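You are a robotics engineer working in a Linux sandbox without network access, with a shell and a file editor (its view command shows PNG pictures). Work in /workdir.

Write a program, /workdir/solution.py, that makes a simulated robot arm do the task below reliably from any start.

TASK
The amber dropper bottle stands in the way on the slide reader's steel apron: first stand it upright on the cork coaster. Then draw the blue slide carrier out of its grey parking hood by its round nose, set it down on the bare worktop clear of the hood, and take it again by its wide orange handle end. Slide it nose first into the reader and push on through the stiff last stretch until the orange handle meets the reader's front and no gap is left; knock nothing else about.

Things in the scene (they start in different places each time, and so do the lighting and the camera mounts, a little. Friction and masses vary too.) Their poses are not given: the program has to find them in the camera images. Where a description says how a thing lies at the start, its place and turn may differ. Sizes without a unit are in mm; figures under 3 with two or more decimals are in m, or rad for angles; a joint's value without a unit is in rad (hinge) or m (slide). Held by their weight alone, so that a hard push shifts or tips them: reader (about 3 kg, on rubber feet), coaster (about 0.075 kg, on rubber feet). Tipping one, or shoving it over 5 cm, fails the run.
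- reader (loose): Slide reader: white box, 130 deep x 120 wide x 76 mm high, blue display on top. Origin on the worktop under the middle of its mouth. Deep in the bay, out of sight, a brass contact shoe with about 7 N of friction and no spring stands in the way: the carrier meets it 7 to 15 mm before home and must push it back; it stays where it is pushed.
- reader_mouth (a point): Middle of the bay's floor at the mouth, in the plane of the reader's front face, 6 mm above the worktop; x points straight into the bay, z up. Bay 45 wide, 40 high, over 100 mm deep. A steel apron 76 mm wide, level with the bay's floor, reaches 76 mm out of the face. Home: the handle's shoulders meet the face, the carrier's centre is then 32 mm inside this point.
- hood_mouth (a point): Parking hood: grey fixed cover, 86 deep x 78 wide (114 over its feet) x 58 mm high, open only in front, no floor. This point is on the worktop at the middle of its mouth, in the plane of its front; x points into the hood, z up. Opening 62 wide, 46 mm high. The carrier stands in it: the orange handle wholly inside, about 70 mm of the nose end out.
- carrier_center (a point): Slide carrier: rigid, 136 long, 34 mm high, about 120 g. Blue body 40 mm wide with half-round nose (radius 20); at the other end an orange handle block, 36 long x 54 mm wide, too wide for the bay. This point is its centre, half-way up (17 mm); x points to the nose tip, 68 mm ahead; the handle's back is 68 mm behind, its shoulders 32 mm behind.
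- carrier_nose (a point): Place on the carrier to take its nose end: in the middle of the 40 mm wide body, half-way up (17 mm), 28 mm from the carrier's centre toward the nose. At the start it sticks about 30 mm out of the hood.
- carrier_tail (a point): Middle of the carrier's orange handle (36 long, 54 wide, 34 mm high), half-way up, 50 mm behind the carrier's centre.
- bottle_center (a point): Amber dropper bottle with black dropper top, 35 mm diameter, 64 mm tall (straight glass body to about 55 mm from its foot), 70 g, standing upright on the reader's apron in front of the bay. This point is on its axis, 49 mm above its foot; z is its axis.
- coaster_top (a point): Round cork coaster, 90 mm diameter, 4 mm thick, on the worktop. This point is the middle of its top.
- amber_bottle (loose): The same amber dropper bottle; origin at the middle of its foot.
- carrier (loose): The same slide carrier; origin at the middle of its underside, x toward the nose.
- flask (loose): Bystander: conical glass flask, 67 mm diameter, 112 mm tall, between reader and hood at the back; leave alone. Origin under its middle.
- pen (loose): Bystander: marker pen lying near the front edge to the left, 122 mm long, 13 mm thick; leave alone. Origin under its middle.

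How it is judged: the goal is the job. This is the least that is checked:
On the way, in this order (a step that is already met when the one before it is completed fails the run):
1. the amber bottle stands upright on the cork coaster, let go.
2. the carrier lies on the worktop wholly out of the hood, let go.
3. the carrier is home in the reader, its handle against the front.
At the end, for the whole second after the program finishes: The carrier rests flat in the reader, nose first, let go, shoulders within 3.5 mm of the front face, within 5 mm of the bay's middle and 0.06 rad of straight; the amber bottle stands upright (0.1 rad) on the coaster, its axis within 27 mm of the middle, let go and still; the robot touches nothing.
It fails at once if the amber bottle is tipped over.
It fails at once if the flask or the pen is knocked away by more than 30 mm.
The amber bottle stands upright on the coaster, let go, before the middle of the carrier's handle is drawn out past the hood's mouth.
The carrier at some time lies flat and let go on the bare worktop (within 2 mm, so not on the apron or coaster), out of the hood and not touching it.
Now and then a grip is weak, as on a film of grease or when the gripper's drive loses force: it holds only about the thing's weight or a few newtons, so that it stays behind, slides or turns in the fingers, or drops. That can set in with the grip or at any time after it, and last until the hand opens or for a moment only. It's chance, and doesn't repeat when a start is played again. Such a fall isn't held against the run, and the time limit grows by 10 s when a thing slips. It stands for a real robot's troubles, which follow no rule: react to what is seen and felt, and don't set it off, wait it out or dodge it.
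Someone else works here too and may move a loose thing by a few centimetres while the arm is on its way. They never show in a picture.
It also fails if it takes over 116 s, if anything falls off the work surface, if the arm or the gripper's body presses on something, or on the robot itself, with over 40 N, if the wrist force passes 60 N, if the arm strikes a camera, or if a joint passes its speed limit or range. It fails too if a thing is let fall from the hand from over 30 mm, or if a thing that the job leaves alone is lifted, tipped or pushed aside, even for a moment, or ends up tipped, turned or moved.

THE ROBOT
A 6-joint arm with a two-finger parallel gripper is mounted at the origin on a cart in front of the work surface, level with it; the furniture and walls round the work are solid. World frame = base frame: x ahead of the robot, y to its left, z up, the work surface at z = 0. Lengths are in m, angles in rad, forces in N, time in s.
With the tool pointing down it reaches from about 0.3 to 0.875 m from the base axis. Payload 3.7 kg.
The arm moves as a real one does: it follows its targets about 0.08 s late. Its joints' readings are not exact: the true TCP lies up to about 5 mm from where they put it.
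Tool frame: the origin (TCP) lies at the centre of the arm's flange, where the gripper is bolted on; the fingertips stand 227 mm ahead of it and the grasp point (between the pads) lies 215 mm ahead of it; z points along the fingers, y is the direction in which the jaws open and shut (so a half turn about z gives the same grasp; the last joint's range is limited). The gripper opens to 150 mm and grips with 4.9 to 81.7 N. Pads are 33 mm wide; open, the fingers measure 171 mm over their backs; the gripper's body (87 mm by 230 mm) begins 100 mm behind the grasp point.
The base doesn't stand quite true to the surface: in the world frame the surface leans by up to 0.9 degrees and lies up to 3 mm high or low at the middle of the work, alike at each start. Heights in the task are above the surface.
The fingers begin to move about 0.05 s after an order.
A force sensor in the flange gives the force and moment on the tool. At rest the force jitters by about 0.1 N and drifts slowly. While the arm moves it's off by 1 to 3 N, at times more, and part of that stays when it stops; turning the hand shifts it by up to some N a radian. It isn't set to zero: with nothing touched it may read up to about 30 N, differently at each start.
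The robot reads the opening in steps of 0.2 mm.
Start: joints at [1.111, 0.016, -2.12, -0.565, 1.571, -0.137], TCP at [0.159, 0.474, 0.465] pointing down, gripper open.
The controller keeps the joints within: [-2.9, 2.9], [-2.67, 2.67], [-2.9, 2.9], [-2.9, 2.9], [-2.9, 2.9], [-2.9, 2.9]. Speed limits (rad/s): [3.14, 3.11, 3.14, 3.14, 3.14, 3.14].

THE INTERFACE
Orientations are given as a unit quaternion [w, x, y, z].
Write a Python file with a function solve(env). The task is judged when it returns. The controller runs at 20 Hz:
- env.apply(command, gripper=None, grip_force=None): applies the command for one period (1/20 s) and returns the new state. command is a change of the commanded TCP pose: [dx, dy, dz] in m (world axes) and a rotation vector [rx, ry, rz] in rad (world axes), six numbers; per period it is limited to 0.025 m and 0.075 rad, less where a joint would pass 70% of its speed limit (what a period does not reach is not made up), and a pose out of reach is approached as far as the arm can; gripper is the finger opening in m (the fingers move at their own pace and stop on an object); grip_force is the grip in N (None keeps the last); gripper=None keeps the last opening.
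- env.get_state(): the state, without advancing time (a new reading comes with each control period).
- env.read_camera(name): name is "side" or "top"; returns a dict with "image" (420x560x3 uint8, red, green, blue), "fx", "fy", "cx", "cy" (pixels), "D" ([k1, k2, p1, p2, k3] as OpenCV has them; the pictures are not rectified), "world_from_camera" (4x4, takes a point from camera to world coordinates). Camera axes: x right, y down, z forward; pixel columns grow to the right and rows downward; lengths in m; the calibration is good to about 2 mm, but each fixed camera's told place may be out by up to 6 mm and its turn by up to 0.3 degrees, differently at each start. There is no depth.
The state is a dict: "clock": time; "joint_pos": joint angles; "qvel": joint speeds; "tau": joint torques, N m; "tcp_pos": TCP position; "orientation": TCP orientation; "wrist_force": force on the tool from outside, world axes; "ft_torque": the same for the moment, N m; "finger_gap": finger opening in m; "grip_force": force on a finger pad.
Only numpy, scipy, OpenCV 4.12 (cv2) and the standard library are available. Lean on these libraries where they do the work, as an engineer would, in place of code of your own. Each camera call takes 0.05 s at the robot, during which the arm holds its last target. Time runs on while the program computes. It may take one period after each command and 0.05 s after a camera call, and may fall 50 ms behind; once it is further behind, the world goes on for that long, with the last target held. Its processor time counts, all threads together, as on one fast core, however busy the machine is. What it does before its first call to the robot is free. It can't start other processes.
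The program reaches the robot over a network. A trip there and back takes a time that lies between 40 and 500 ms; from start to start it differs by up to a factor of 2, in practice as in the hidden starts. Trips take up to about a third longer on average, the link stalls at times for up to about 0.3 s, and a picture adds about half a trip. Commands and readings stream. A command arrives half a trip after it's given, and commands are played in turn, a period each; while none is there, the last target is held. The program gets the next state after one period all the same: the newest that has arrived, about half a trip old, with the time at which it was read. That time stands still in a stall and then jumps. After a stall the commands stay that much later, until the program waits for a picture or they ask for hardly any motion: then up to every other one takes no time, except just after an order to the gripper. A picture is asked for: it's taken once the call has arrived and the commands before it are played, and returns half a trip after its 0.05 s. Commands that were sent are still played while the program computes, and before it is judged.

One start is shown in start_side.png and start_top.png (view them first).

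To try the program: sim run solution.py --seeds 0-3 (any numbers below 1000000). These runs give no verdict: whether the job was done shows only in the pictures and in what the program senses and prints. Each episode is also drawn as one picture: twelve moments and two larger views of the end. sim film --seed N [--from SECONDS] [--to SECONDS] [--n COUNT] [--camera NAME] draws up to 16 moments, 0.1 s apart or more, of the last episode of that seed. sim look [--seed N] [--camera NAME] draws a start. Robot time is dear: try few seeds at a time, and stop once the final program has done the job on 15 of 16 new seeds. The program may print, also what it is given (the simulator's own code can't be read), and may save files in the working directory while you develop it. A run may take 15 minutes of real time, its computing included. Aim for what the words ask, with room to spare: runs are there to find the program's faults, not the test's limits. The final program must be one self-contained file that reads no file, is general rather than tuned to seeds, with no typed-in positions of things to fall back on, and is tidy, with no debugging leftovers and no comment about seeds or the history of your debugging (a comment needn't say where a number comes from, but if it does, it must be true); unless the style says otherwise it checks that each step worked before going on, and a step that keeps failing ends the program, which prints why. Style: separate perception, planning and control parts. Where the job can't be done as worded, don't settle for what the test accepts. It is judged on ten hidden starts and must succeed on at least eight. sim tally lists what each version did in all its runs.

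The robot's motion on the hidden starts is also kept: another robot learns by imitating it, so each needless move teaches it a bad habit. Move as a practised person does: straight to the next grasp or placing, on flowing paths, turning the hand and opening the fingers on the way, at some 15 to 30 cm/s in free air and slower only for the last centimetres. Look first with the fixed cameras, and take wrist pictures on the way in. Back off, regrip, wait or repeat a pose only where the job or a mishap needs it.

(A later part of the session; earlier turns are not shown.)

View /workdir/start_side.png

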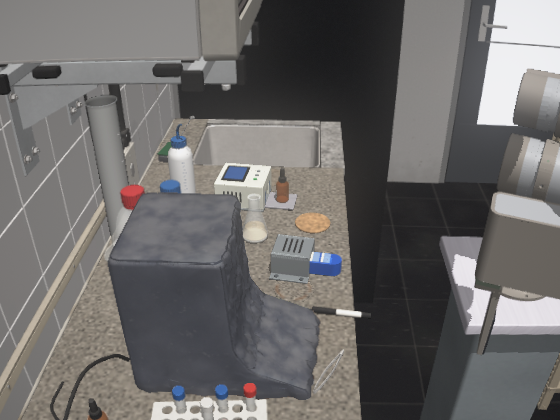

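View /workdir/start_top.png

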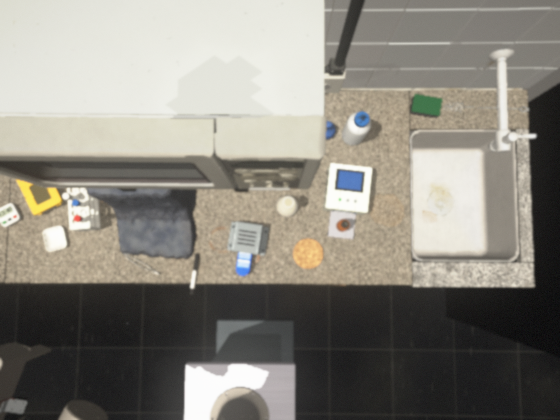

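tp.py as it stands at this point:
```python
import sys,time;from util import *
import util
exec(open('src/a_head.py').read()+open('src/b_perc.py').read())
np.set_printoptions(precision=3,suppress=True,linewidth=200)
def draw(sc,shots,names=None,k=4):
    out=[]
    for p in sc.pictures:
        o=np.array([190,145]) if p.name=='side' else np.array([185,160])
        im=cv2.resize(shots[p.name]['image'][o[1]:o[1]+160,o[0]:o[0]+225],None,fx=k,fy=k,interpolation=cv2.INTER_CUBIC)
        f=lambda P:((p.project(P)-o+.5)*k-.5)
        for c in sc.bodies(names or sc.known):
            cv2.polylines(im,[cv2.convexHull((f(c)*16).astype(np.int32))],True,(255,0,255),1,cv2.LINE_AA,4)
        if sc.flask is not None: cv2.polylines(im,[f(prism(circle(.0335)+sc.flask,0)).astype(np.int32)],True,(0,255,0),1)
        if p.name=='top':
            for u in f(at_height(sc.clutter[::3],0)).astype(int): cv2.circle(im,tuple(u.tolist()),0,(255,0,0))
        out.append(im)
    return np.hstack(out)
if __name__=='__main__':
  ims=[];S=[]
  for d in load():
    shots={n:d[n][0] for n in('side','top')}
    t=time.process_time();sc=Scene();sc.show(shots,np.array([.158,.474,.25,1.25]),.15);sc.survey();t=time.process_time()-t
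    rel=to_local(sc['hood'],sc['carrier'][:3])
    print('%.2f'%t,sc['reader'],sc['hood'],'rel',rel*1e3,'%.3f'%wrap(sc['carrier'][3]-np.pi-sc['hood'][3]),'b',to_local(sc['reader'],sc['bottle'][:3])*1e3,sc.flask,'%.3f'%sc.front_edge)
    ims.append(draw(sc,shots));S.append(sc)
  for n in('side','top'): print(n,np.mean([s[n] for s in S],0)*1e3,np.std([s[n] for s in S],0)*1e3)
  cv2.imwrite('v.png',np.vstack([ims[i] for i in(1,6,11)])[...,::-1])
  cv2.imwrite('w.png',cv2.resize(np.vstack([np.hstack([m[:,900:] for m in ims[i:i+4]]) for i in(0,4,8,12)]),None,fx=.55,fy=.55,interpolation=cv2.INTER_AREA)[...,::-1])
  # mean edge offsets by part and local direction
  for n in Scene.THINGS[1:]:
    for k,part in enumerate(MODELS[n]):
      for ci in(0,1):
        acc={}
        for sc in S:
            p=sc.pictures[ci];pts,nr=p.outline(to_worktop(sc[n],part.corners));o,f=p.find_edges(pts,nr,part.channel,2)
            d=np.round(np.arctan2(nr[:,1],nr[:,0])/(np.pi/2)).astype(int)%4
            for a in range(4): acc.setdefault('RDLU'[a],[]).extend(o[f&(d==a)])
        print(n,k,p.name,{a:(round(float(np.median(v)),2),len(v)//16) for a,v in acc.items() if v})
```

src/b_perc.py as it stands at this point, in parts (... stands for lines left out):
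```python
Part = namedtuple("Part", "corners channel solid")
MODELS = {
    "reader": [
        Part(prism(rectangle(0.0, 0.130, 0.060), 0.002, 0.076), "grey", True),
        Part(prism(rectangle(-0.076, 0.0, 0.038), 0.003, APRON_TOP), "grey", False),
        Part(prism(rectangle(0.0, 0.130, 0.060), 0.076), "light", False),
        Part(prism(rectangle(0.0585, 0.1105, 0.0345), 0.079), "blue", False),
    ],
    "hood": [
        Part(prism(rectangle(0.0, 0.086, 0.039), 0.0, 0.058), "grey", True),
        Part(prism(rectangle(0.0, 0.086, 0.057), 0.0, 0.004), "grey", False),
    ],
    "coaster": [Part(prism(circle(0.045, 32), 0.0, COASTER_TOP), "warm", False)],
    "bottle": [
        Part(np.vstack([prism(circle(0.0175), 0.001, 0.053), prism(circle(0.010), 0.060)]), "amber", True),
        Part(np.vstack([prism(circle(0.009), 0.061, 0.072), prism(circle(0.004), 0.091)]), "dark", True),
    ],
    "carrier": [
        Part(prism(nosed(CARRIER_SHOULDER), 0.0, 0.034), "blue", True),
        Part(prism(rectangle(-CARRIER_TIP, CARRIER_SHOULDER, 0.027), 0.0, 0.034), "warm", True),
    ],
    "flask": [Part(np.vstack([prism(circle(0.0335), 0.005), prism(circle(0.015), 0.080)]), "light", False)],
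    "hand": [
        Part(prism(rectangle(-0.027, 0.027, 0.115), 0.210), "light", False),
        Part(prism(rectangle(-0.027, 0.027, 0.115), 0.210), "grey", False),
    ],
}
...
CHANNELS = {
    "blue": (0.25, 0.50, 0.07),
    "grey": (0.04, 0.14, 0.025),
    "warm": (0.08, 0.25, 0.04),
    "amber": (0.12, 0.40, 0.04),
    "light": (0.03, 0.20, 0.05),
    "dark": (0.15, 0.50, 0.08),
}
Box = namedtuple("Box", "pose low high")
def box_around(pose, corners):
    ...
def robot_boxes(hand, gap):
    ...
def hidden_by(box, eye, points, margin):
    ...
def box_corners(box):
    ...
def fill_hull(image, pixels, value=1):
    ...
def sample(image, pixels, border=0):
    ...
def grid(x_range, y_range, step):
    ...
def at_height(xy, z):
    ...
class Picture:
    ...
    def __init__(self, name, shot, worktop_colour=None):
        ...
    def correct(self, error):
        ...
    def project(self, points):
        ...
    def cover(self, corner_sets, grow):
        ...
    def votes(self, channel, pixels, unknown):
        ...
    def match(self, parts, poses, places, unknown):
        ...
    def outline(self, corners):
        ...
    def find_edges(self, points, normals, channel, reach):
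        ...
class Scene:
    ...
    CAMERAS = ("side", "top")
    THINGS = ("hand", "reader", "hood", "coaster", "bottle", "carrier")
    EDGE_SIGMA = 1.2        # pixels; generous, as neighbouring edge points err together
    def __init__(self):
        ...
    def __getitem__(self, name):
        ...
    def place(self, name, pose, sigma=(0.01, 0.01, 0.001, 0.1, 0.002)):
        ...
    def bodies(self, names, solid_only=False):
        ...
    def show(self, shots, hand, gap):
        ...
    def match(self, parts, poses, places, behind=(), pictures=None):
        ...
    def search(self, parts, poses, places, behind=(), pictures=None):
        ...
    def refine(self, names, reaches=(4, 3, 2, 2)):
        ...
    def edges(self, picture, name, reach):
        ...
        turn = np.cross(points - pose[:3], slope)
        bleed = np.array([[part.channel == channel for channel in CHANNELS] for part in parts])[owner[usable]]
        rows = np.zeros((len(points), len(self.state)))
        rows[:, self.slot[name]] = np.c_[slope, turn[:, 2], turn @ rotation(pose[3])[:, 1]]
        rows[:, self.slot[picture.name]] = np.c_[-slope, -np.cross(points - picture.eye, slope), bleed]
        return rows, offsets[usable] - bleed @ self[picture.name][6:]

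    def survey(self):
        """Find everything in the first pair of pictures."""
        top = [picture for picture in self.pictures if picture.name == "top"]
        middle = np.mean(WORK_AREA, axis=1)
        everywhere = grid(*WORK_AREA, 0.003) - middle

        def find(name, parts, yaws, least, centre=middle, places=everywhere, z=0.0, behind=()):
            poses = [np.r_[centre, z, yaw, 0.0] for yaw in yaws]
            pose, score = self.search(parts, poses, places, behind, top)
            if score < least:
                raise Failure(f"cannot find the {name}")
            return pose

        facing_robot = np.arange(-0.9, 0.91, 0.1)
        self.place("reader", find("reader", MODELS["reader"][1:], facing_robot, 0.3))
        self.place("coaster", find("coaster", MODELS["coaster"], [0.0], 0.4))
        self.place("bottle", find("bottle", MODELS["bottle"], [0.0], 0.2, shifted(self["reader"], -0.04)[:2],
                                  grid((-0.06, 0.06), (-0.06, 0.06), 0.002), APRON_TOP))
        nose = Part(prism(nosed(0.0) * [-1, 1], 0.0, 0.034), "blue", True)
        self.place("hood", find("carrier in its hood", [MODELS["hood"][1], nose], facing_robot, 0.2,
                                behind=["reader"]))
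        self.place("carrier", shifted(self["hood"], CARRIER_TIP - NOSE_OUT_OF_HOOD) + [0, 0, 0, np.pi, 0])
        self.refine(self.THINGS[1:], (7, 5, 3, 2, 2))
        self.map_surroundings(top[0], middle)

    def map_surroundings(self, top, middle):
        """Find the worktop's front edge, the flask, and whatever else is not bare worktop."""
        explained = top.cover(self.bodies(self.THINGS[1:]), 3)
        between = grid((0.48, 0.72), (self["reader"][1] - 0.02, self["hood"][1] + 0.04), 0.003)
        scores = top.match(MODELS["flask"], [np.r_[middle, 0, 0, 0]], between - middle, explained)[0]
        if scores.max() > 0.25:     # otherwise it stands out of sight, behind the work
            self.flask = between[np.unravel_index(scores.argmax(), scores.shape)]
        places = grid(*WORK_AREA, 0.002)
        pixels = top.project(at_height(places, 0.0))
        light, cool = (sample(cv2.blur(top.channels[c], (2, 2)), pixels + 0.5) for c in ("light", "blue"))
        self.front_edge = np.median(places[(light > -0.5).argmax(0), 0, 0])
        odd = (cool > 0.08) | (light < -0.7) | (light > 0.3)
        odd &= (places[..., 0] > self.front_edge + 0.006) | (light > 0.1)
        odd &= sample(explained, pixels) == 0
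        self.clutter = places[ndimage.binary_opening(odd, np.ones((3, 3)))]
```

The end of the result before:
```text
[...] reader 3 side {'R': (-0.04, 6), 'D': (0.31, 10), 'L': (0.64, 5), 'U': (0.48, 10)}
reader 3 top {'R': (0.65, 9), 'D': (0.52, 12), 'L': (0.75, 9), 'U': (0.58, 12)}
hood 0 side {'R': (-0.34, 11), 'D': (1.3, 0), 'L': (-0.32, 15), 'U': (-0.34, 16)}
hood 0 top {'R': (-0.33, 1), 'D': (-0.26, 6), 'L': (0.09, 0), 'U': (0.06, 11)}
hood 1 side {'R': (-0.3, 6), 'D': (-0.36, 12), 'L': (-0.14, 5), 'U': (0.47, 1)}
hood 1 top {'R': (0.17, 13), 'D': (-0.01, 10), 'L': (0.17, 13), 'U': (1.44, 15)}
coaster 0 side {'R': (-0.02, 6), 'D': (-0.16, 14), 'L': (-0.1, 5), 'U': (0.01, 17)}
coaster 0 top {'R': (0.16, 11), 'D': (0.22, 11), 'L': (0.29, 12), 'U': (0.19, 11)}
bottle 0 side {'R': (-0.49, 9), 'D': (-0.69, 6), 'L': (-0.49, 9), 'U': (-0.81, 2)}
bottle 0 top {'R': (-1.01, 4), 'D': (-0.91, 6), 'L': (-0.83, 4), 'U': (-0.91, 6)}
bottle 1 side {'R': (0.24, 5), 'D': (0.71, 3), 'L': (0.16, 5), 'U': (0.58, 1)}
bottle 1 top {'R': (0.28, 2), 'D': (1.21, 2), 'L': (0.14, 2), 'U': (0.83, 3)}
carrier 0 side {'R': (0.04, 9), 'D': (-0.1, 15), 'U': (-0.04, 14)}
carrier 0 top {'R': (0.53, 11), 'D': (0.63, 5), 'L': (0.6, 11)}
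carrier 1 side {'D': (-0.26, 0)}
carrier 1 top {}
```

```bash
cd /workdir; python3 - <<'E'
s=open('src/b_perc.py').read()
def rep(a,b):
    global s
    assert a in s,a
    s=s.replace(a,b)
rep("BLUECLIP","0.6")
rep('''        if scores.max() > 0.25: ''','''        scores[sample(explained, top.project(at_height(between, 0.03))) > 0] = 0
        if scores.max() > 0.25: ''')
rep('''    def survey(self):''','''    def track(self, name, radius=0.07):
        """Check that a loose thing is where it was, and find it again if it is not."""
        pose, parts = self[name], MODELS[name][1:] if name == "reader" else MODELS[name]
        behind = {"carrier": ["hood", "reader", "bottle"], "coaster": ["hood", "bottle"]}.get(name, [])
        places = grid((-radius, radius), (-radius, radius), 0.002)
        scores = self.match(parts, [pose], places, behind)[0]
        stayed = scores[np.linalg.norm(places, axis=-1) < 0.006].max()
        if scores.max() > max(stayed + 0.04, 0.2):
            turns = np.arange(-0.4, 0.41, 0.1) if name in ("reader", "carrier") else [0.0]
            moved, _ = self.search(parts, [pose + [0, 0, 0, turn, 0] for turn in turns], places, behind)
            self.place(name, moved)
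        return scores.max()

    def find_again(self, name, near, radius=0.22):
        """Find a thing that has left the hand somewhere near a point."""
        yaws = np.arange(-np.pi, np.pi, 0.15) if name == "carrier" else [0.0]
        behind = ["hood", "reader", "bottle"] if name == "carrier" else []
        top = [picture for picture in self.pictures if picture.name == "top"]
        pose, score = self.search(MODELS[name], [np.r_[near, 0.0, yaw, 0.0] for yaw in yaws],
                                  grid((-radius, radius), (-radius, radius), 0.003), behind, top)
        if score < 0.15:
            raise Failure(f"cannot find the {name} again")
        self.place(name, pose, (0.01, 0.01, 0.003, 0.1, 0.03))

    def find_in_hand(self, name, expected, hand):
        """Find a held thing, which may have slid or swung between the fingers."""
        if name == "bottle":
            poses = [shifted(expected, up=-drop) for drop in np.arange(0.0, 0.031, 0.003)]
            places, sigma = np.zeros((1, 1, 2)), (0.003, 0.0007, 0.003, 0.01, 0.05)
        else:
            lever = to_local(expected, hand[:3])
            poses = [np.r_[hand[:3] - rotation(expected[3], pitch) @ lever, expected[3], pitch]
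                     for pitch in -np.sign(lever[0]) * np.r_[0:0.4:0.05, 0.4:1.5:0.12]]
            places = np.arange(-0.03, 0.031, 0.002)[:, None, None] * heading(expected[3])
            sigma = (0.004, 0.0007, 0.002, 0.008, 0.04)
        scores = self.match(MODELS[name], poses, places, ["hood"])
        which, i, j = np.unravel_index(scores.argmax(), scores.shape)
        slipped = scores.max() > scores[0, len(places) // 2, 0] + 0.03
        self.place(name, poses[which] + np.r_[places[i, j], 0, 0, 0] if slipped else expected, sigma)

    def survey(self):''')
open('src/b_perc.py','w').write(s)
E
cat > src/c_plan.py <<'E'

# ======================================================================================
# Planning
# ======================================================================================

# Where and how a thing is taken: the grasp point in its own frame, its width there, the
# opening of the fingers on the way in, and the grip.
Grasp = namedtuple("Grasp", "thing ahead up width opening force")
BOTTLE_GRASP = Grasp("bottle", 0.0, 0.036, 0.035, 0.066, 15.0)
NOSE_GRASP = Grasp("carrier", 0.028, 0.021, 0.040, 0.076, 22.0)
HANDLE_GRASP = Grasp("carrier", -0.056, 0.021, 0.054, 0.076, 22.0)

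CLEARANCE = 0.012       # kept above whatever is passed over
CARRY_HEIGHT = 0.014    # of a carried thing above the bare worktop
TURN_COST = 0.10        # metres of travel that a radian of turning is worth
ENTRY_GAP = 0.016       # between the carrier's nose and the reader before it slides in
ENTRY_LIFT = 0.0025     # of the carrier above the bay's floor while it slides in


def spaced(outline, step=0.025):
    """Points along a closed outline, no farther apart than the step."""
    return np.vstack([np.linspace(a, b, int(np.linalg.norm(b - a) / step) + 1, endpoint=False)
                      for a, b in zip(outline, np.roll(outline, -1, axis=0))])


CARRIER_OUTLINE = spaced(np.array([[-0.068, -0.027], [-0.032, -0.027], [0.060, -0.018], [0.068, 0.0],
                                   [0.060, 0.018], [-0.032, 0.027], [-0.068, 0.027]]))
UNDERSIDES = {"carrier": prism(CARRIER_OUTLINE, 0.0), "bottle": prism(circle(0.0175, 8), 0.0)}


def finger_probes(gap):
    """Points on the fingertips, in the hand's frame."""
    return np.array([[x, side * (gap / 2 + y), -FINGERTIP] for side in (-1, 1)
                     for x in (-PAD_HALF_WIDTH, PAD_HALF_WIDTH) for y in (0.0, FINGER_THICKNESS)])


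def hand_probes(gap):
    """Points on the underside of the fingers and of the gripper's body."""
    bracket = [[-0.075, -0.015], [-0.075, 0.015]]
    return np.vstack([finger_probes(gap), prism(np.vstack([spaced(rectangle(-0.028, 0.028, 0.115), 0.05), bracket]), PALM)])


def spread(poses, probes):
    """The xy of each probe for each (x, y, z, yaw) pose."""
    c, s = np.cos(poses[..., 3:4]), np.sin(poses[..., 3:4])
    return (poses[..., 0:1] + c * probes[:, 0] - s * probes[:, 1],
            poses[..., 1:2] + s * probes[:, 0] + c * probes[:, 1])


def wrist_allows(poses):
    return np.abs(arm_azimuth(poses[..., :2]) - poses[..., 3]) < WRIST_RANGE


def hand_options(pose):
    """The hand poses that differ from this one by half turns and that the wrist allows."""
    options = pose[:4] + np.outer(np.arange(-3, 4), [0, 0, 0, np.pi])
    return options[wrist_allows(options)]


def grasp_pose(thing, grasp, near_yaw):
    """The hand pose for a grasp, with the yaw nearest to the given one."""
    options = hand_options(np.r_[to_worktop(thing, [grasp.ahead, 0.0, grasp.up]), thing[3]])
    return options[np.abs(options[:, 3] - near_yaw).argmin()]


def carrier_in_reader(reader, depth):
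    """The carrier's pose with its tip that deep in the bay."""
    return shifted(reader, depth - CARRIER_TIP, up=APRON_TOP + ENTRY_LIFT - reader[2])[:4]


HOME_DEPTH = CARRIER_TIP - CARRIER_SHOULDER


class Terrain:
    """Height map of everything to be avoided, widened by a safety margin."""

    CELL = 0.003
    ORIGIN = np.array([0.05, -0.70])
    SIZE = (280, 460)

    def __init__(self, scene, without=None):
        self.front_edge = scene.front_edge
        self.height = np.zeros(self.SIZE, np.float32)
        self.tippable = np.zeros(self.SIZE, np.float32)
        clutter = np.zeros(self.SIZE, np.uint8)
        clutter[self.cells(*scene.clutter.T)] = 1
        self.add(clutter, 0.060, 0.018)
        for name in scene.known:
            if name not in ("hand", without):
                for corners in scene.bodies([name]):
                    self.add(self.footprint(corners), corners[:, 2].max(), 0.018 if name == "bottle" else 0.009,
                             tippable=name == "bottle")
        if scene.flask is not None:
            self.add(self.footprint(circle(0.0335) + scene.flask), 0.070, 0.018, tippable=True)
            self.add(self.footprint(circle(0.018) + scene.flask), 0.112, 0.018, tippable=True)

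    def cells(self, x, y):
        return tuple(np.clip((v - origin) / self.CELL + 0.5, 0, size - 1).astype(np.intp)
                     for v, origin, size in zip((x, y), self.ORIGIN, self.SIZE))

    def footprint(self, corners):
        mask = np.zeros(self.SIZE, np.uint8)
        fill_hull(mask, ((corners[:, :2] - self.ORIGIN) / self.CELL)[:, ::-1])
        return mask

    def add(self, mask, height, margin, tippable=False):
        size = 2 * round(margin / self.CELL) + 1
        mask = cv2.dilate(mask, cv2.getStructuringElement(cv2.MORPH_ELLIPSE, (size, size)))
        np.maximum(self.height, mask * np.float32(height), out=self.height)
        if tippable:
            np.maximum(self.tippable, mask, out=self.tippable)

    def least_height(self, poses, probes):
        """The hand height at which all the probes clear what is below them."""
        below = self.height[self.cells(*spread(poses, probes))]
        return (below - probes[:, 2]).max(-1)


def upper_hull(along, heights):
    """The taut line over the heights, evaluated at each sample."""
    hull = []
    for point in zip(along, heights):
        while len(hull) > 1 and ((hull[-1][0] - hull[-2][0]) * (point[1] - hull[-2][1])
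                                 >= (hull[-1][1] - hull[-2][1]) * (point[0] - hull[-2][0])):
            hull.pop()
        hull.append(point)
    return np.interp(along, *zip(*hull))


def plan_route(terrain, start, goal, gap, load=None):
    """A smooth way from start to goal over the terrain, as (hand poses, cost).

    The way bends and times its turn so as to stay short and low. `load` holds points on
    the underside of a carried thing, in the hand's frame; the way then keeps it, where it
    can, from hanging over the floor or over things it could tip.
    """
    s = np.linspace(0, 1, 36)[:, None]
    chord = goal[:2] - start[:2]
    bends = np.array([[0.0, 0.0]] + [size * heading(angle) for size in (0.03, 0.06, 0.10)
                                     for angle in np.arange(0, 6.2, np.pi / 4)])
    timings = np.clip([s, 2 * s - 1, 4 * s - 3, 2 * s, 3 * s - 1], 0, 1)[..., 0]
    if abs(goal[3] - start[3]) < 0.3:
        timings = timings[:1]
    ways = np.zeros((len(bends), len(timings), len(s), 4))
    ways[..., :2] = (start[:2] + s * chord + 4 * s * (1 - s) * bends[:, None])[:, None]
    ways[..., 3] = start[3] + (goal[3] - start[3]) * timings
    ways = ways.reshape(-1, len(s), 4)

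    probes = hand_probes(gap) if load is None else np.vstack([hand_probes(gap), load])
    lowest = CARRY_HEIGHT - probes[:, 2].min()
    needed = ndimage.maximum_filter1d(terrain.least_height(ways, probes), 3, axis=1) + CLEARANCE
    needed = np.maximum(needed, lowest)
    needed[:, 0] = np.maximum(needed[:, 0], start[2])
    needed[:, -1] = np.maximum(needed[:, -1], goal[2])

    moves = np.diff(ways, axis=1)
    steps = np.hypot(np.linalg.norm(moves[..., :2], axis=-1), 1.5 * TURN_COST * moves[..., 3]) + 1e-6
    cost = steps.sum(1) + 2 * needed.max(1) - start[2] - goal[2]
    cost += 10 * (~wrist_allows(ways)[:, 1:-1]).any(1)
    reach = np.linalg.norm(ways[..., :2], axis=-1)
    cost += 20 * np.maximum(min(0.34, reach[0, 0], reach[0, -1]) - reach.min(1), 0)
    cost += 20 * np.maximum(ways[..., 0].max(1) - max(0.60, start[0], goal[0]), 0)
    if load is not None:
        x, y = spread(ways, load)
        over_floor = x.mean(-1) < terrain.front_edge + 0.008
        over_tippable = terrain.tippable[terrain.cells(x, y)].max(-1)
        cost += (steps * (3 * over_floor + 4 * over_tippable)[:, 1:]).sum(1) + 3 * (needed.max(1) - lowest)
    best = cost.argmin()
    way = ways[best]
    way[:, 2] = upper_hull(np.r_[0, np.cumsum(steps[best])], needed[best])
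    return np.vstack([start, way, goal]), cost[best]


def plan_bottle_yaw(terrain, place, now, later):
    """The yaw for setting the bottle down: on the way to `later`, with room for the hand."""
    yaws = now + np.arange(-1.5, 1.51, 0.05)
    poses = np.c_[np.tile(place, (len(yaws), 1)), yaws]
    cramped = terrain.least_height(poses, hand_probes(BOTTLE_GRASP.opening)) + 0.004 > place[2]
    return yaws[((yaws - now) ** 2 + (yaws - later) ** 2 + 100 * cramped).argmin()]


def plan_rest(terrain, hand, carrier, grasp, entry):
    """The hand pose for laying the held carrier on bare worktop, ready to be taken again.

    Chosen for the cheapest ways there and from there on to the `entry` pose.
    """
    places = grid((terrain.front_edge + 0.03, 0.60), (-0.45, 0.13), 0.012).reshape(-1, 2)
    turns = np.arange(-12, 13) * np.pi / 12
    rests = np.c_[np.repeat(places, len(turns), axis=0), np.zeros(len(places) * len(turns)),
                  np.tile(carrier[3] + turns, len(places))]

    def hand_at(ahead):
        return np.c_[rests[:, :2] + ahead * heading(rests[:, 3]).T,
                     rests[:, 2] + grasp.up, rests[:, 3] + hand[3] - carrier[3]]

    lever = to_local(np.r_[carrier[:4], 0.0], hand[:3])[0]
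    rests = rests[spread(rests, CARRIER_OUTLINE)[0].min(-1) > terrain.front_edge + 0.004]
    rests = rests[terrain.least_height(rests, UNDERSIDES["carrier"]) <= 0]
    for ahead in (lever, HANDLE_GRASP.ahead, (lever + HANDLE_GRASP.ahead) / 2):
        rests = rests[terrain.least_height(hand_at(ahead), hand_probes(HANDLE_GRASP.opening)) + 0.004 < grasp.up]
    rests = rests[wrist_allows(hand_at(lever))]
    if not len(rests):
        raise Failure("there is no free worktop to lay the carrier on")

    puts, takes = hand_at(lever), hand_at(HANDLE_GRASP.ahead)
    retakes, entries, turning = plan_handovers(takes, rests[:, 3], entry)
    rough = (np.linalg.norm(puts[:, :2] - hand[:2], axis=1) + np.linalg.norm(entries[:, :2] - takes[:, :2], axis=1)
             + TURN_COST * (np.abs(puts[:, 3] - hand[3]) + turning))
    halo = prism(spaced(rectangle(-0.080, 0.080, 0.045)), 0.0)
    cramped = 0.3 * (terrain.height[terrain.cells(*spread(rests, halo))] > 0).mean(-1)
    rough += cramped
    best, best_cost = None, np.inf
    for _ in range(10):
        k = rough.argmin()
        if not np.isfinite(rough[k]):
            break
        level = np.r_[rests[k], 0.0]
        cost = cramped[k] + 1.5 * TURN_COST * abs(retakes[k, 3] - takes[k, 3])
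        for start, goal, at_rest in ((hand, puts[k], puts[k]), (retakes[k], entries[k], retakes[k])):
            load = to_local(at_rest, to_worktop(level, UNDERSIDES["carrier"]))
            cost += plan_route(terrain, start, goal, grasp.width, load)[1]
        if cost < best_cost:
            best, best_cost = puts[k], cost
        alike = (np.linalg.norm(rests[:, :2] - rests[k, :2], axis=1) < 0.05) & (np.abs(rests[:, 3] - rests[k, 3]) < 0.6)
        rough[alike] = np.inf
    return best


def plan_handovers(takes, carrier_yaws, entry):
    """How best to take the handle and bring the carrier to the entry pose.

    `takes` are hand poses at the handle with the hand's present yaw; the wrist's range
    may call for a half turn first. Returns the hand poses at the handle and at the entry,
    and the total turn.
    """
    at_entry = shifted(entry, HANDLE_GRASP.ahead, up=HANDLE_GRASP.up)
    at_home = shifted(at_entry, ENTRY_GAP + HOME_DEPTH)
    best = np.full(len(takes), np.inf)
    retakes, entries = takes.copy(), np.tile(at_entry, (len(takes), 1))
    for final in hand_options(at_home)[:, 3]:
        for flip in (0.0, -np.pi, np.pi):
            option = takes + [0, 0, 0, flip]
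            aligned = np.cos(final - option[:, 3] - (entry[3] - carrier_yaws)) > 0
            turning = abs(flip) + np.abs(final - option[:, 3])
            better = aligned & wrist_allows(option) & wrist_allows(np.r_[at_entry[:3], final]) & (turning < best)
            best[better], retakes[better], entries[better, 3] = turning[better], option[better], final
    return retakes, entries, best

E
cat > src/d_ctrl.py <<'E'

# ======================================================================================
# Control
# ======================================================================================

FREE_SPEED = 0.28
CARRY_SPEED = 0.20
NEAR_SPEED = 0.06       # over the last centimetres
TURN_SPEED = 1.35


class Mishap(Exception):
    """A step went wrong in a way that another try can mend."""


class Arm:
    """Streams hand poses to the robot, and reads its senses in the worktop frame."""

    def __init__(self, env):
        self.env = env
        self.state = env.get_state()
        self.position, self.attitude = np.array(self.state["tcp_pos"]), self.measured_attitude()
        tcp = WORKTOP_FROM_WORLD @ np.r_[self.position, 1]
        x_axis = self.attitude.apply([1, 0, 0])
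        self.pose = np.r_[tcp[:2], tcp[2] - TCP_TO_GRASP, np.arctan2(x_axis[1], x_axis[0])]
        self.opening = self.gap
        self.grip = BOTTLE_GRASP.force
        self.held_width = None
        self.readings = [self.raw_force()]
        self.zero = self.readings[0]

    @property
    def gap(self):
        return self.state["finger_gap"]

    def measured_attitude(self):
        return Rotation.from_quat(np.roll(self.state["orientation"], -1))

    def measured_point(self):
        point = self.state["tcp_pos"] + self.measured_attitude().apply([0, 0, TCP_TO_GRASP])
        return (WORKTOP_FROM_WORLD @ np.r_[point, 1])[:3]

    def raw_force(self):
        return self.measured_attitude().inv().apply(self.state["wrist_force"])

    def tare(self):
        """Take the recent readings as zero; the sensor's offset turns with the hand."""
        self.zero = np.median(self.readings, axis=0)

    def force(self):
        return WORKTOP_FROM_WORLD[:3, :3] @ self.measured_attitude().apply(self.readings[-1] - self.zero)

    def step(self, pose=None):
        """Command a hand pose for one period."""
        if pose is not None:
            self.pose = np.array(pose, float)
        position = (WORLD_FROM_WORKTOP @ np.r_[self.pose[:2], self.pose[2] + TCP_TO_GRASP, 1])[:3]
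        attitude = Rotation.from_matrix(WORLD_FROM_WORKTOP[:3, :3] @ rotation(self.pose[3]) @ np.diag([1, -1, -1]))
        command = np.r_[position - self.position, (attitude * self.attitude.inv()).as_rotvec()]
        self.position, self.attitude = position, attitude
        self.state = self.env.apply(command, gripper=self.opening, grip_force=self.grip)
        self.readings = self.readings[-4:] + [self.raw_force()]

    def shoot(self, cameras):
        shots = {name: self.env.read_camera(name) for name in cameras}
        self.state = self.env.get_state()
        self.readings = self.readings[-1:] + [self.raw_force()] * 2
        return shots

    def lost_grip(self):
        return self.held_width is not None and abs(self.gap - self.held_width) > 0.005

    def brake(self, velocity):
        for share in (0.7, 0.4, 0.15):
            self.step(self.pose + share * velocity)

    def follow(self, way, speed, slow_end=0.0):
        """Flow through the poses, slowing for the last `slow_end` metres."""
        way = np.vstack([self.pose, way])
        moves = np.diff(way, axis=0)
        lengths = np.linalg.norm(moves[:, :3], axis=1)
        times = np.r_[0, np.cumsum(np.maximum(lengths / speed, np.abs(moves[:, 3]) / TURN_SPEED) + 1e-6)]
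        left = np.r_[np.cumsum(lengths[::-1])[::-1], 0]
        slow_from = np.interp(-slow_end, -left, times) if slow_end else times[-1]
        slow_for = max(min(slow_end, left[0]) / NEAR_SPEED, times[-1] - slow_from)
        ticks = np.arange(PERIOD, slow_from + slow_for + PERIOD, PERIOD)
        ticks = np.interp(ticks, [0, slow_from, slow_from + slow_for + 1e-6], [0, slow_from, times[-1]])
        poses = np.column_stack([np.interp(ticks, times, way[:, axis]) for axis in range(4)])
        window = np.hanning(10 if left[0] > 0.04 else 6)[1:-1]
        padded = np.vstack([[way[0]] * (len(window) - 1), poses, [way[-1]] * (len(window) - 1)])
        smooth = np.column_stack([np.convolve(column, window / window.sum(), "valid") for column in padded.T])
        for pose in smooth:
            velocity = pose - self.pose
            self.step(pose)
            if self.lost_grip():
                self.brake(velocity)
                raise Mishap("it slipped out of the fingers")
            if np.linalg.norm(self.readings[-1] - self.readings[0]) > 12:
                self.brake(velocity / 2)
                raise Mishap("the hand met something on its way")

    def take(self, grasp):
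        """Close the fingers gently, and check that they hold something of the right width."""
        self.grip = grasp.force
        while self.opening > grasp.width - 0.004:
            self.opening -= 0.005
            self.step()
        self.opening = grasp.width - 0.02
        for _ in range(20):
            self.step()
            if self.state["grip_force"] > 0.7 * grasp.force:
                break
        if abs(self.gap - grasp.width) > 0.004:
            self.release(grasp.opening)
            raise Mishap(f"the fingers did not close on the {grasp.thing}")
        self.held_width = grasp.width

    def release(self, opening):
        self.held_width, self.opening = None, opening
        for _ in range(4):
            self.step()

    def touch_down(self, lowest):
        """Creep down until the held thing stands, then take the pressure off it."""
        self.tare()
        while self.pose[2] > lowest:
            self.step(self.pose - [0, 0, 0.006 * PERIOD, 0])
            if self.force()[2] > 2.5:
                self.step(np.r_[self.pose[:2], self.measured_point()[2], self.pose[3]])
                return

    def slide(self, direction, distance, speed_at, force_limit_at):
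        """Move level along a line, yielding to sideways and vertical forces.

        Speed and force limit are functions of the distance still to go. Returns that
        distance, as measured, if the force passes its limit, and otherwise None.
        """
        ahead = np.r_[direction, 0.0]
        goal = self.pose[:3] @ ahead + distance
        self.tare()
        speed, waited = 0.0, 0
        while waited < 1:
            to_go = goal - self.pose[:3] @ ahead
            force = self.force()
            resistance, measured_to_go = -force @ ahead, goal - self.measured_point() @ ahead
            if self.lost_grip():
                raise Mishap("it slipped out of the fingers")
            if resistance > force_limit_at(measured_to_go):
                self.step(self.pose + np.r_[ahead * min(to_go - measured_to_go, 0.0), 0])
                return measured_to_go
            across = force + resistance * ahead
            give = np.clip(0.00025 * (across - np.clip(across, -2.0, 2.0)), -0.006, 0.006)
            speed = min(speed_at(to_go), speed + 0.03, np.sqrt(0.5 * max(to_go, 0.0)), to_go / PERIOD)
            self.step(self.pose + np.r_[(speed * ahead + give) * PERIOD, 0])
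            waited += to_go - speed * PERIOD < 1e-5
        return None

E
cat > src/e_job.py <<'E'

# ======================================================================================
# The job
# ======================================================================================

BOTH = ("side", "top")
LOOSE = ("reader", "coaster", "bottle", "carrier")
TRIES = 5


class Job:
    def __init__(self, env):
        self.arm = Arm(env)
        self.scene = Scene()
        self.grasp = None           # how the hand holds something now
        self.in_hand = None         # that thing's place and yaw in the hand's frame
        self.lost = None            # a thing that left the hand and has not been seen since
        self.unparked = False

    # ---- what has been achieved -----------------------------------------------------

    def bottle_on_coaster(self):
        return np.linalg.norm(self.scene["bottle"][:2] - self.scene["coaster"][:2]) < 0.018

    def carrier_depth_in(self, name):
        """How far the carrier reaches into the reader's or hood's mouth, or None if it is not before it."""
        points = to_local(self.scene[name], to_worktop(self.scene["carrier"], UNDERSIDES["carrier"]))
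        inside = points[(np.abs(points[:, 1]) < 0.035) & (points[:, 0] < 0.12), 0]
        return inside.max() if len(inside) else -np.inf

    def carrier_home(self):
        carrier, reader = self.scene["carrier"], self.scene["reader"]
        shoulders = to_local(reader, to_worktop(carrier, [CARRIER_SHOULDER, 0.0, 0.017]))
        return abs(shoulders[0]) < 0.002 and abs(shoulders[1]) < 0.005 and abs(wrap(carrier[3] - reader[3])) < 0.06

    # ---- looking ----------------------------------------------------------------------

    def held_pose(self):
        return np.r_[to_worktop(self.arm.pose, self.in_hand[:3]), self.arm.pose[3] + self.in_hand[3], self.in_hand[4]]

    def note_hold(self, pose):
        self.in_hand = np.r_[to_local(self.arm.pose, pose[:3]), wrap(pose[3] - self.arm.pose[3]), pose[4]]

    def look(self, cameras=BOTH, reaches=(4, 3, 2)):
        """Bring the scene up to date: things may have been moved, or have slipped in the hand."""
        scene, held = self.scene, self.grasp and self.grasp.thing
        scene.show(self.arm.shoot(cameras), self.arm.pose, self.arm.gap)
        if held:
            scene.find_in_hand(held, self.held_pose(), self.arm.pose)
        if self.lost:
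            scene.find_again(*self.lost)
        elif reaches[0] <= 4:
            for name in LOOSE:
                if name != held:
                    scene.track(name)
        self.lost = None
        scene.refine(scene.known, reaches)

    def check_hold(self, cameras):
        """Look, and make sure that the held thing has not slid down or swung."""
        expected = self.held_pose()
        self.look(cameras)
        seen = self.scene[self.grasp.thing]
        underside = UNDERSIDES[self.grasp.thing]
        sag = (to_worktop(expected, underside) - to_worktop(seen, underside))[:, 2].max()
        if sag > 0.006:
            self.note_hold(seen)
            raise Mishap(f"the {self.grasp.thing} has slipped in the fingers")
        self.in_hand[0] = to_local(self.arm.pose, seen[:3])[0]

    # ---- moving -----------------------------------------------------------------------

    def travel(self, goal, slow_end=0.0):
        """Go to a hand pose, clear of everything."""
        held = self.grasp and self.grasp.thing
        load = to_local(self.arm.pose, to_worktop(self.held_pose(), UNDERSIDES[held])) if held else None
        gap = self.grasp.width if held else self.arm.opening
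        way, _ = plan_route(Terrain(self.scene, held), self.arm.pose, goal, gap, load)
        self.arm.follow(way, CARRY_SPEED if held else FREE_SPEED, slow_end)

    def hand_for(self, pose, near_yaw):
        """The hand pose that brings the held thing to the given pose."""
        yaw = near_yaw + wrap(pose[3] - self.in_hand[3] - near_yaw)
        return np.r_[pose[:3] - rotation(yaw) @ self.in_hand[:3], yaw]

    def reach(self, grasp, target, hover):
        """Come above a grasp, look once more, and go down to it. `target` gives the hand pose."""
        self.arm.opening = grasp.opening
        for _ in range(3):
            self.travel(shifted(target(), up=hover))
            self.look()
            if np.linalg.norm(target()[:2] - self.arm.pose[:2]) < 0.015:
                return
        raise Mishap(f"the {grasp.thing} does not stay in one place")

    def descend(self, goal):
        above = np.r_[goal[:2], 0.75 * self.arm.pose[2] + 0.25 * goal[2], goal[3]]
        self.arm.follow([above, goal], 0.15, slow_end=0.012)

    def take(self, grasp):
        self.arm.take(grasp)
        self.grasp = grasp
        self.note_hold(self.scene[grasp.thing])
        self.in_hand[1] = 0.0                       # the fingers centre and straighten it
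        self.in_hand[3] = np.pi * round(self.in_hand[3] / np.pi)

    def let_go(self, support):
        """Open the fingers; the thing now rests at the height of its support."""
        pose = self.held_pose()
        pose[2], pose[4] = support, 0.0
        self.scene.place(self.grasp.thing, pose, (0.004, 0.0015, 0.001, 0.015, 0.004))
        self.arm.release(self.grasp.opening)
        self.grasp = None

    def set_down(self, goal, support):
        self.arm.touch_down(goal[2] - 0.003)
        self.let_go(support)

    # ---- the three steps --------------------------------------------------------------

    def move_bottle(self):
        scene, arm = self.scene, self.arm

        def target():
            return grasp_pose(np.r_[scene["bottle"][:3], scene["reader"][3], 0.0], BOTTLE_GRASP, 0.0)

        def place():
            point = np.r_[scene["coaster"][:2], COASTER_TOP]
            yaw = plan_bottle_yaw(Terrain(scene, "bottle"), point + [0, 0, BOTTLE_GRASP.up], arm.pose[3], scene["hood"][3])
            return self.hand_for(np.r_[point, yaw + self.in_hand[3]], yaw)

        self.reach(BOTTLE_GRASP, target, hover=0.085)
        self.descend(target())
        self.take(BOTTLE_GRASP)
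        arm.follow([shifted(arm.pose, up=0.014)], 0.08)
        self.check_hold(["side"])
        self.travel(shifted(place(), up=0.014))
        self.check_hold(["side"])
        goal = self.hand_for(np.r_[scene["coaster"][:2], COASTER_TOP, self.held_pose()[3]], arm.pose[3])
        arm.follow([np.r_[goal[:2], arm.pose[2] - 0.003, goal[3]], shifted(goal, up=0.002)], NEAR_SPEED)
        self.set_down(goal, COASTER_TOP)

    def unpark_carrier(self):
        scene, arm = self.scene, self.arm

        def target():
            return grasp_pose(scene["carrier"], NOSE_GRASP, arm.pose[3])

        self.reach(NOSE_GRASP, target, hover=0.065)
        if not self.bottle_on_coaster():
            raise Mishap("the bottle is not on the coaster")
        self.descend(target())
        self.take(NOSE_GRASP)
        distance = self.carrier_depth_in("hood") + 0.016
        if distance > 0:
            arm.follow([shifted(arm.pose, up=0.003)], NEAR_SPEED)
            if arm.slide(-heading(scene["hood"][3]), distance, lambda _: 0.11, lambda _: 15.0) is not None:
                raise Mishap("the carrier sticks in the hood")
            self.check_hold(["side"])
            if self.carrier_depth_in("hood") > -0.008:
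                raise Mishap("the carrier stayed behind in the hood")
        self.lay_carrier_down()
        self.look()
        if self.carrier_depth_in("hood") > -0.004:
            raise Mishap("the carrier is not clear of the hood")
        self.unparked = True

    def lay_carrier_down(self):
        scene = self.scene
        goal = plan_rest(Terrain(scene, "carrier"), self.arm.pose, self.held_pose(), self.grasp,
                         carrier_in_reader(scene["reader"], -ENTRY_GAP))
        goal[2] = -self.in_hand[2]
        self.travel(shifted(goal, up=0.002), slow_end=0.015)
        self.set_down(goal, 0.0)

    def load_carrier(self):
        scene, arm = self.scene, self.arm

        def handover():
            take = grasp_pose(scene["carrier"], HANDLE_GRASP, arm.pose[3])
            retakes, entries, _ = plan_handovers(take[None], scene["carrier"][3], carrier_in_reader(scene["reader"], -ENTRY_GAP))
            return retakes[0], entries[0]

        def target():
            return handover()[0]

        offset = to_local(arm.pose, target()[:3])
        if np.abs(offset[1:]).max() < 0.005 and abs(target()[3] - arm.pose[3]) < 0.06:
            arm.follow([target()], 0.18, slow_end=0.008)    # the open fingers already straddle it
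        else:
            self.reach(HANDLE_GRASP, target, hover=0.05)
            self.descend(target())
        final_yaw = handover()[1][3]
        self.take(HANDLE_GRASP)
        if self.carrier_depth_in("reader") < 0.02:
            arm.follow([shifted(arm.pose, up=0.016)], 0.08)
            self.check_hold(["side"])
            self.travel(self.hand_for(carrier_in_reader(scene["reader"], -ENTRY_GAP), final_yaw), slow_end=0.012)
            self.check_hold(BOTH)
            arm.follow([self.hand_for(carrier_in_reader(scene["reader"], -ENTRY_GAP + 0.004), final_yaw)], NEAR_SPEED)
        self.push_home()
        self.let_go(APRON_TOP)
        scene.place("reader", scene["reader"], (0.003, 0.002, 0.001, 0.02, 0.002))
        self.withdraw()
        if not self.carrier_home():
            raise Mishap("a gap is left between handle and reader")

    def push_home(self):
        reader, overtravel = self.scene["reader"], 0.004
        depth = to_local(reader, to_worktop(self.held_pose(), [CARRIER_TIP, 0.0, 0.0]))[0]

        def speed_at(to_go):
            return np.interp(to_go - overtravel, [0.0015, 0.005, 0.017, 0.030, 0.070, 0.085],
                             [0.004, 0.018, 0.022, 0.08, 0.08, 0.035])

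        stopped_at = self.arm.slide(heading(reader[3]), HOME_DEPTH - depth + overtravel, speed_at, lambda _: 14.0)
        if stopped_at is not None and stopped_at > overtravel + 0.02:
            raise Mishap("the carrier jams on its way into the reader")

    def withdraw(self):
        """Lift the open hand away, far enough for both cameras to see what it left."""
        pose = self.arm.pose
        back = -0.06 * pose[:2] / np.linalg.norm(pose[:2])
        self.arm.follow([pose + np.r_[0.1 * back, 0.05, 0], np.r_[pose[:2] + back, 0.14, pose[3]]], 0.2)
        self.look()

    def recover(self):
        raise Failure("no recovery yet")

    def run(self):
        self.scene.show(self.arm.shoot(BOTH), self.arm.pose, self.arm.gap)
        self.scene.survey()
        tries = {}
        while True:
            if not self.bottle_on_coaster():
                step = self.move_bottle
            elif not self.unparked:
                step = self.unpark_carrier
            elif not self.carrier_home():
                step = self.load_carrier
            else:
                return
            tries[step] = tries.get(step, 0) + 1
            if tries[step] > TRIES:
                raise Failure(f"{step.__name__} failed {TRIES} times")
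            try:
                step()
            except Mishap as mishap:
                print(f"{step.__name__}: {mishap}")
                self.recover()


def solve(env):
    try:
        Job(env).run()
        print("Done: the bottle is on the coaster and the carrier is home.")
    except Failure as failure:
        print(f"Stopped: {failure}.")
E
cat > src/z_dev.py <<'E'

import pickle as _pk, time as _t, traceback as _tb
np.set_printoptions(precision=3,suppress=True,linewidth=200)
_LOG={'steps':[],'looks':[],'ev':[]}
def _wrap(cls,name,post=None):
    f=getattr(cls,name)
    def g(self,*a,**k):
        arm=self if cls is Arm else self.arm
        t0=arm.state['clock'];i0=len(_LOG['steps']);r=None
        try:
            r=f(self,*a,**k);return r
        finally:
            _LOG['ev'].append((name,t0,arm.state['clock'],i0,len(_LOG['steps']),arm.pose.copy(),r if name=='slide' else None))
            if post: post(self)
    setattr(cls,name,g)
_st=Arm.step
def _step(self,pose=None):
    _st(self,pose);_LOG['steps'].append((self.pose.copy(),self.opening,self.state,self.force(),self.measured_point()))
Arm.step=_step
_sh=Scene.show
def _show(self,shots,hand,gap):
    _LOG['looks'].append(dict(shots=shots,hand=hand.copy(),gap=gap,pre=(self.state.copy(),self.covariance.copy())));_sh(self,shots,hand,gap)
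Scene.show=_show
def _post(job):
    l=_LOG['looks'][-1];l['post']=job.scene.state.copy();l['t']=job.arm.state['clock'];l['held']=job.grasp and job.grasp.thing
    l['exp']=job.held_pose() if job.grasp else None
_wrap(Job,'look',_post)
for n in('follow','take','touch_down','slide','release'):_wrap(Arm,n)
_solve=solve
_run=Job.run
def _r(self):
    try:_run(self)
    finally:_LOG['env']=(self.scene.flask,self.scene.clutter,self.scene.front_edge)
Job.run=_r
def solve(env):
    try:_solve(env)
    except Exception:print(_tb.format_exc()[-900:])
    k='%08d'%(abs(_LOG['looks'][0]['shots']['top']['world_from_camera'][0,3])*1e8)
    _pk.dump(_LOG,open(f'/workdir/data/r{k}.pkl','wb'));print('log',k)
E
cat > build.sh <<'E'
cd /workdir; cat src/[a-e]_*.py > solution.py; cat solution.py src/z_dev.py > dev.py
E
cat > an.py <<'E'
import sys,pickle,numpy as np,cv2
from solution import *
np.set_printoptions(precision=1,suppress=True,linewidth=220)
def load(k): return pickle.load(open(f'/workdir/data/r{k}.pkl','rb'))
def scene_at(L,i,post=True):
    sc=Scene();sc.known=list(Scene.THINGS);sc.flask,sc.clutter,sc.front_edge=L['env']
    sc.show(L['looks'][0]['shots'],L['looks'][0]['hand'],.15)
    l=L['looks'][i];sc.state,sc.covariance=[a.copy() for a in l['pre']];sc.show(l['shots'],l['hand'],l['gap'])
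    if post and 'post' in l:
        sc.state=l['post'].copy()
        for p in sc.pictures:p.correct(sc[p.name])
    return sc
def pics(L,idx,k=2.4):
    out=[]
    for i in idx:
        sc=scene_at(L,i);l=L['looks'][i]
        for p in sc.pictures:
            o=np.array([195,95]) if p.name=='side' else np.array([205,135])
            im=cv2.resize(l['shots'][p.name]['image'][o[1]:o[1]+205,o[0]:o[0]+205],None,fx=k,fy=k,interpolation=cv2.INTER_CUBIC)
            for c in sc.bodies(sc.known):
                cv2.polylines(im,[cv2.convexHull((((p.project(c)-o+.5)*k-.5)*16).astype(np.int32))],True,(255,0,255),1,cv2.LINE_AA,4)
            cv2.putText(im,'%d t=%.1f'%(i,l.get('t',0)),(5,20),0,.7,(255,255,0),2);out.append(im)
    while len(out)%4: out.append(out[0]*0)
    cv2.imwrite('v.png',np.vstack([np.hstack(out[i:i+4]) for i in range(0,len(out),4)])[...,::-1])
def events(L):
    S=L['steps']
    for n,t0,t1,i0,i1,p,r in L['ev']:
        F=np.array([s[3] for s in S[i0:i1]]) if i1>i0 else np.zeros((1,3))
        print('%-10s %5.2f-%5.2f [%d:%d]'%(n,t0,t1,i0,i1),p*[1e3,1e3,1e3,100],'Fmax',F[np.abs(F).argmax(0),[0,1,2]],'gap %.1f grip %.1f'%(S[i1-1][2]['finger_gap']*1e3,S[i1-1][2]['grip_force']),r or '')
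def looks(L):
    sc=Scene()
    for i,l in enumerate(L['looks']):
        if 'post' not in l: continue
        d=l['post']-l['pre'][0];s=f"{i} t={l['t']:.1f} {len(l['shots'])}"
        for n in('reader','coaster','bottle','carrier'):
            if n==l['held']:
                e=l['exp'];p=l['post'][sc.slot[n]];s+=f" {n}(held) {np.r_[to_local(e,p[:3]),p[3:]-e[3:]]*1e3}"
            else: s+=f" {n} {d[sc.slot[n]][[0,1,3] if n in('reader','carrier') else [0,1]]*1e3}"
        print(s,'hand',(l['post'][sc.slot['hand']][:4]-l['hand'])*1e3)
    sc.state=l['post'];print('final shoulders',to_local(sc['reader'],to_worktop(sc['carrier'],[-.032,0,.017]))*1e3,wrap(sc['carrier'][3]-sc['reader'][3])*1e3,'bottle',(sc['bottle']-sc['coaster'])[:2]*1e3)
def steps(L,a,b,n=1):
    for i in range(a,b,n):
        p,o,s,F,m=L['steps'][i];print(i,'%.2f'%s['clock'],p*[1e3,1e3,1e3,100],(m-p[:3])*1e3,F,s['ft_torque']*100,'%.1f %.1f %.1f'%(o*1e3,s['finger_gap']*1e3,s['grip_force']))
if __name__=='__main__':
    L=load(sys.argv[1]);events(L);looks(L);pics(L,[int(a) for a in sys.argv[2:]] or range(1,len(L['looks'])))
E
sh build.sh; sim run dev.py --seeds 0
```

```text
seed 0: ran (11.62 s, 0.9 s of it while the program computed)
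  peaks (forces smoothed over 0.04 s; joint_speed as a share of its limit): {'wrist_N': 13.23, 'joint_speed': 0.26}
  printed:
    unpark_carrier: the hand met something on its way
    Stopped: no recovery yet.
    log 45482487
seed 0 drawn, picture: /workdir/pics/film_19_0.png
1 run
```

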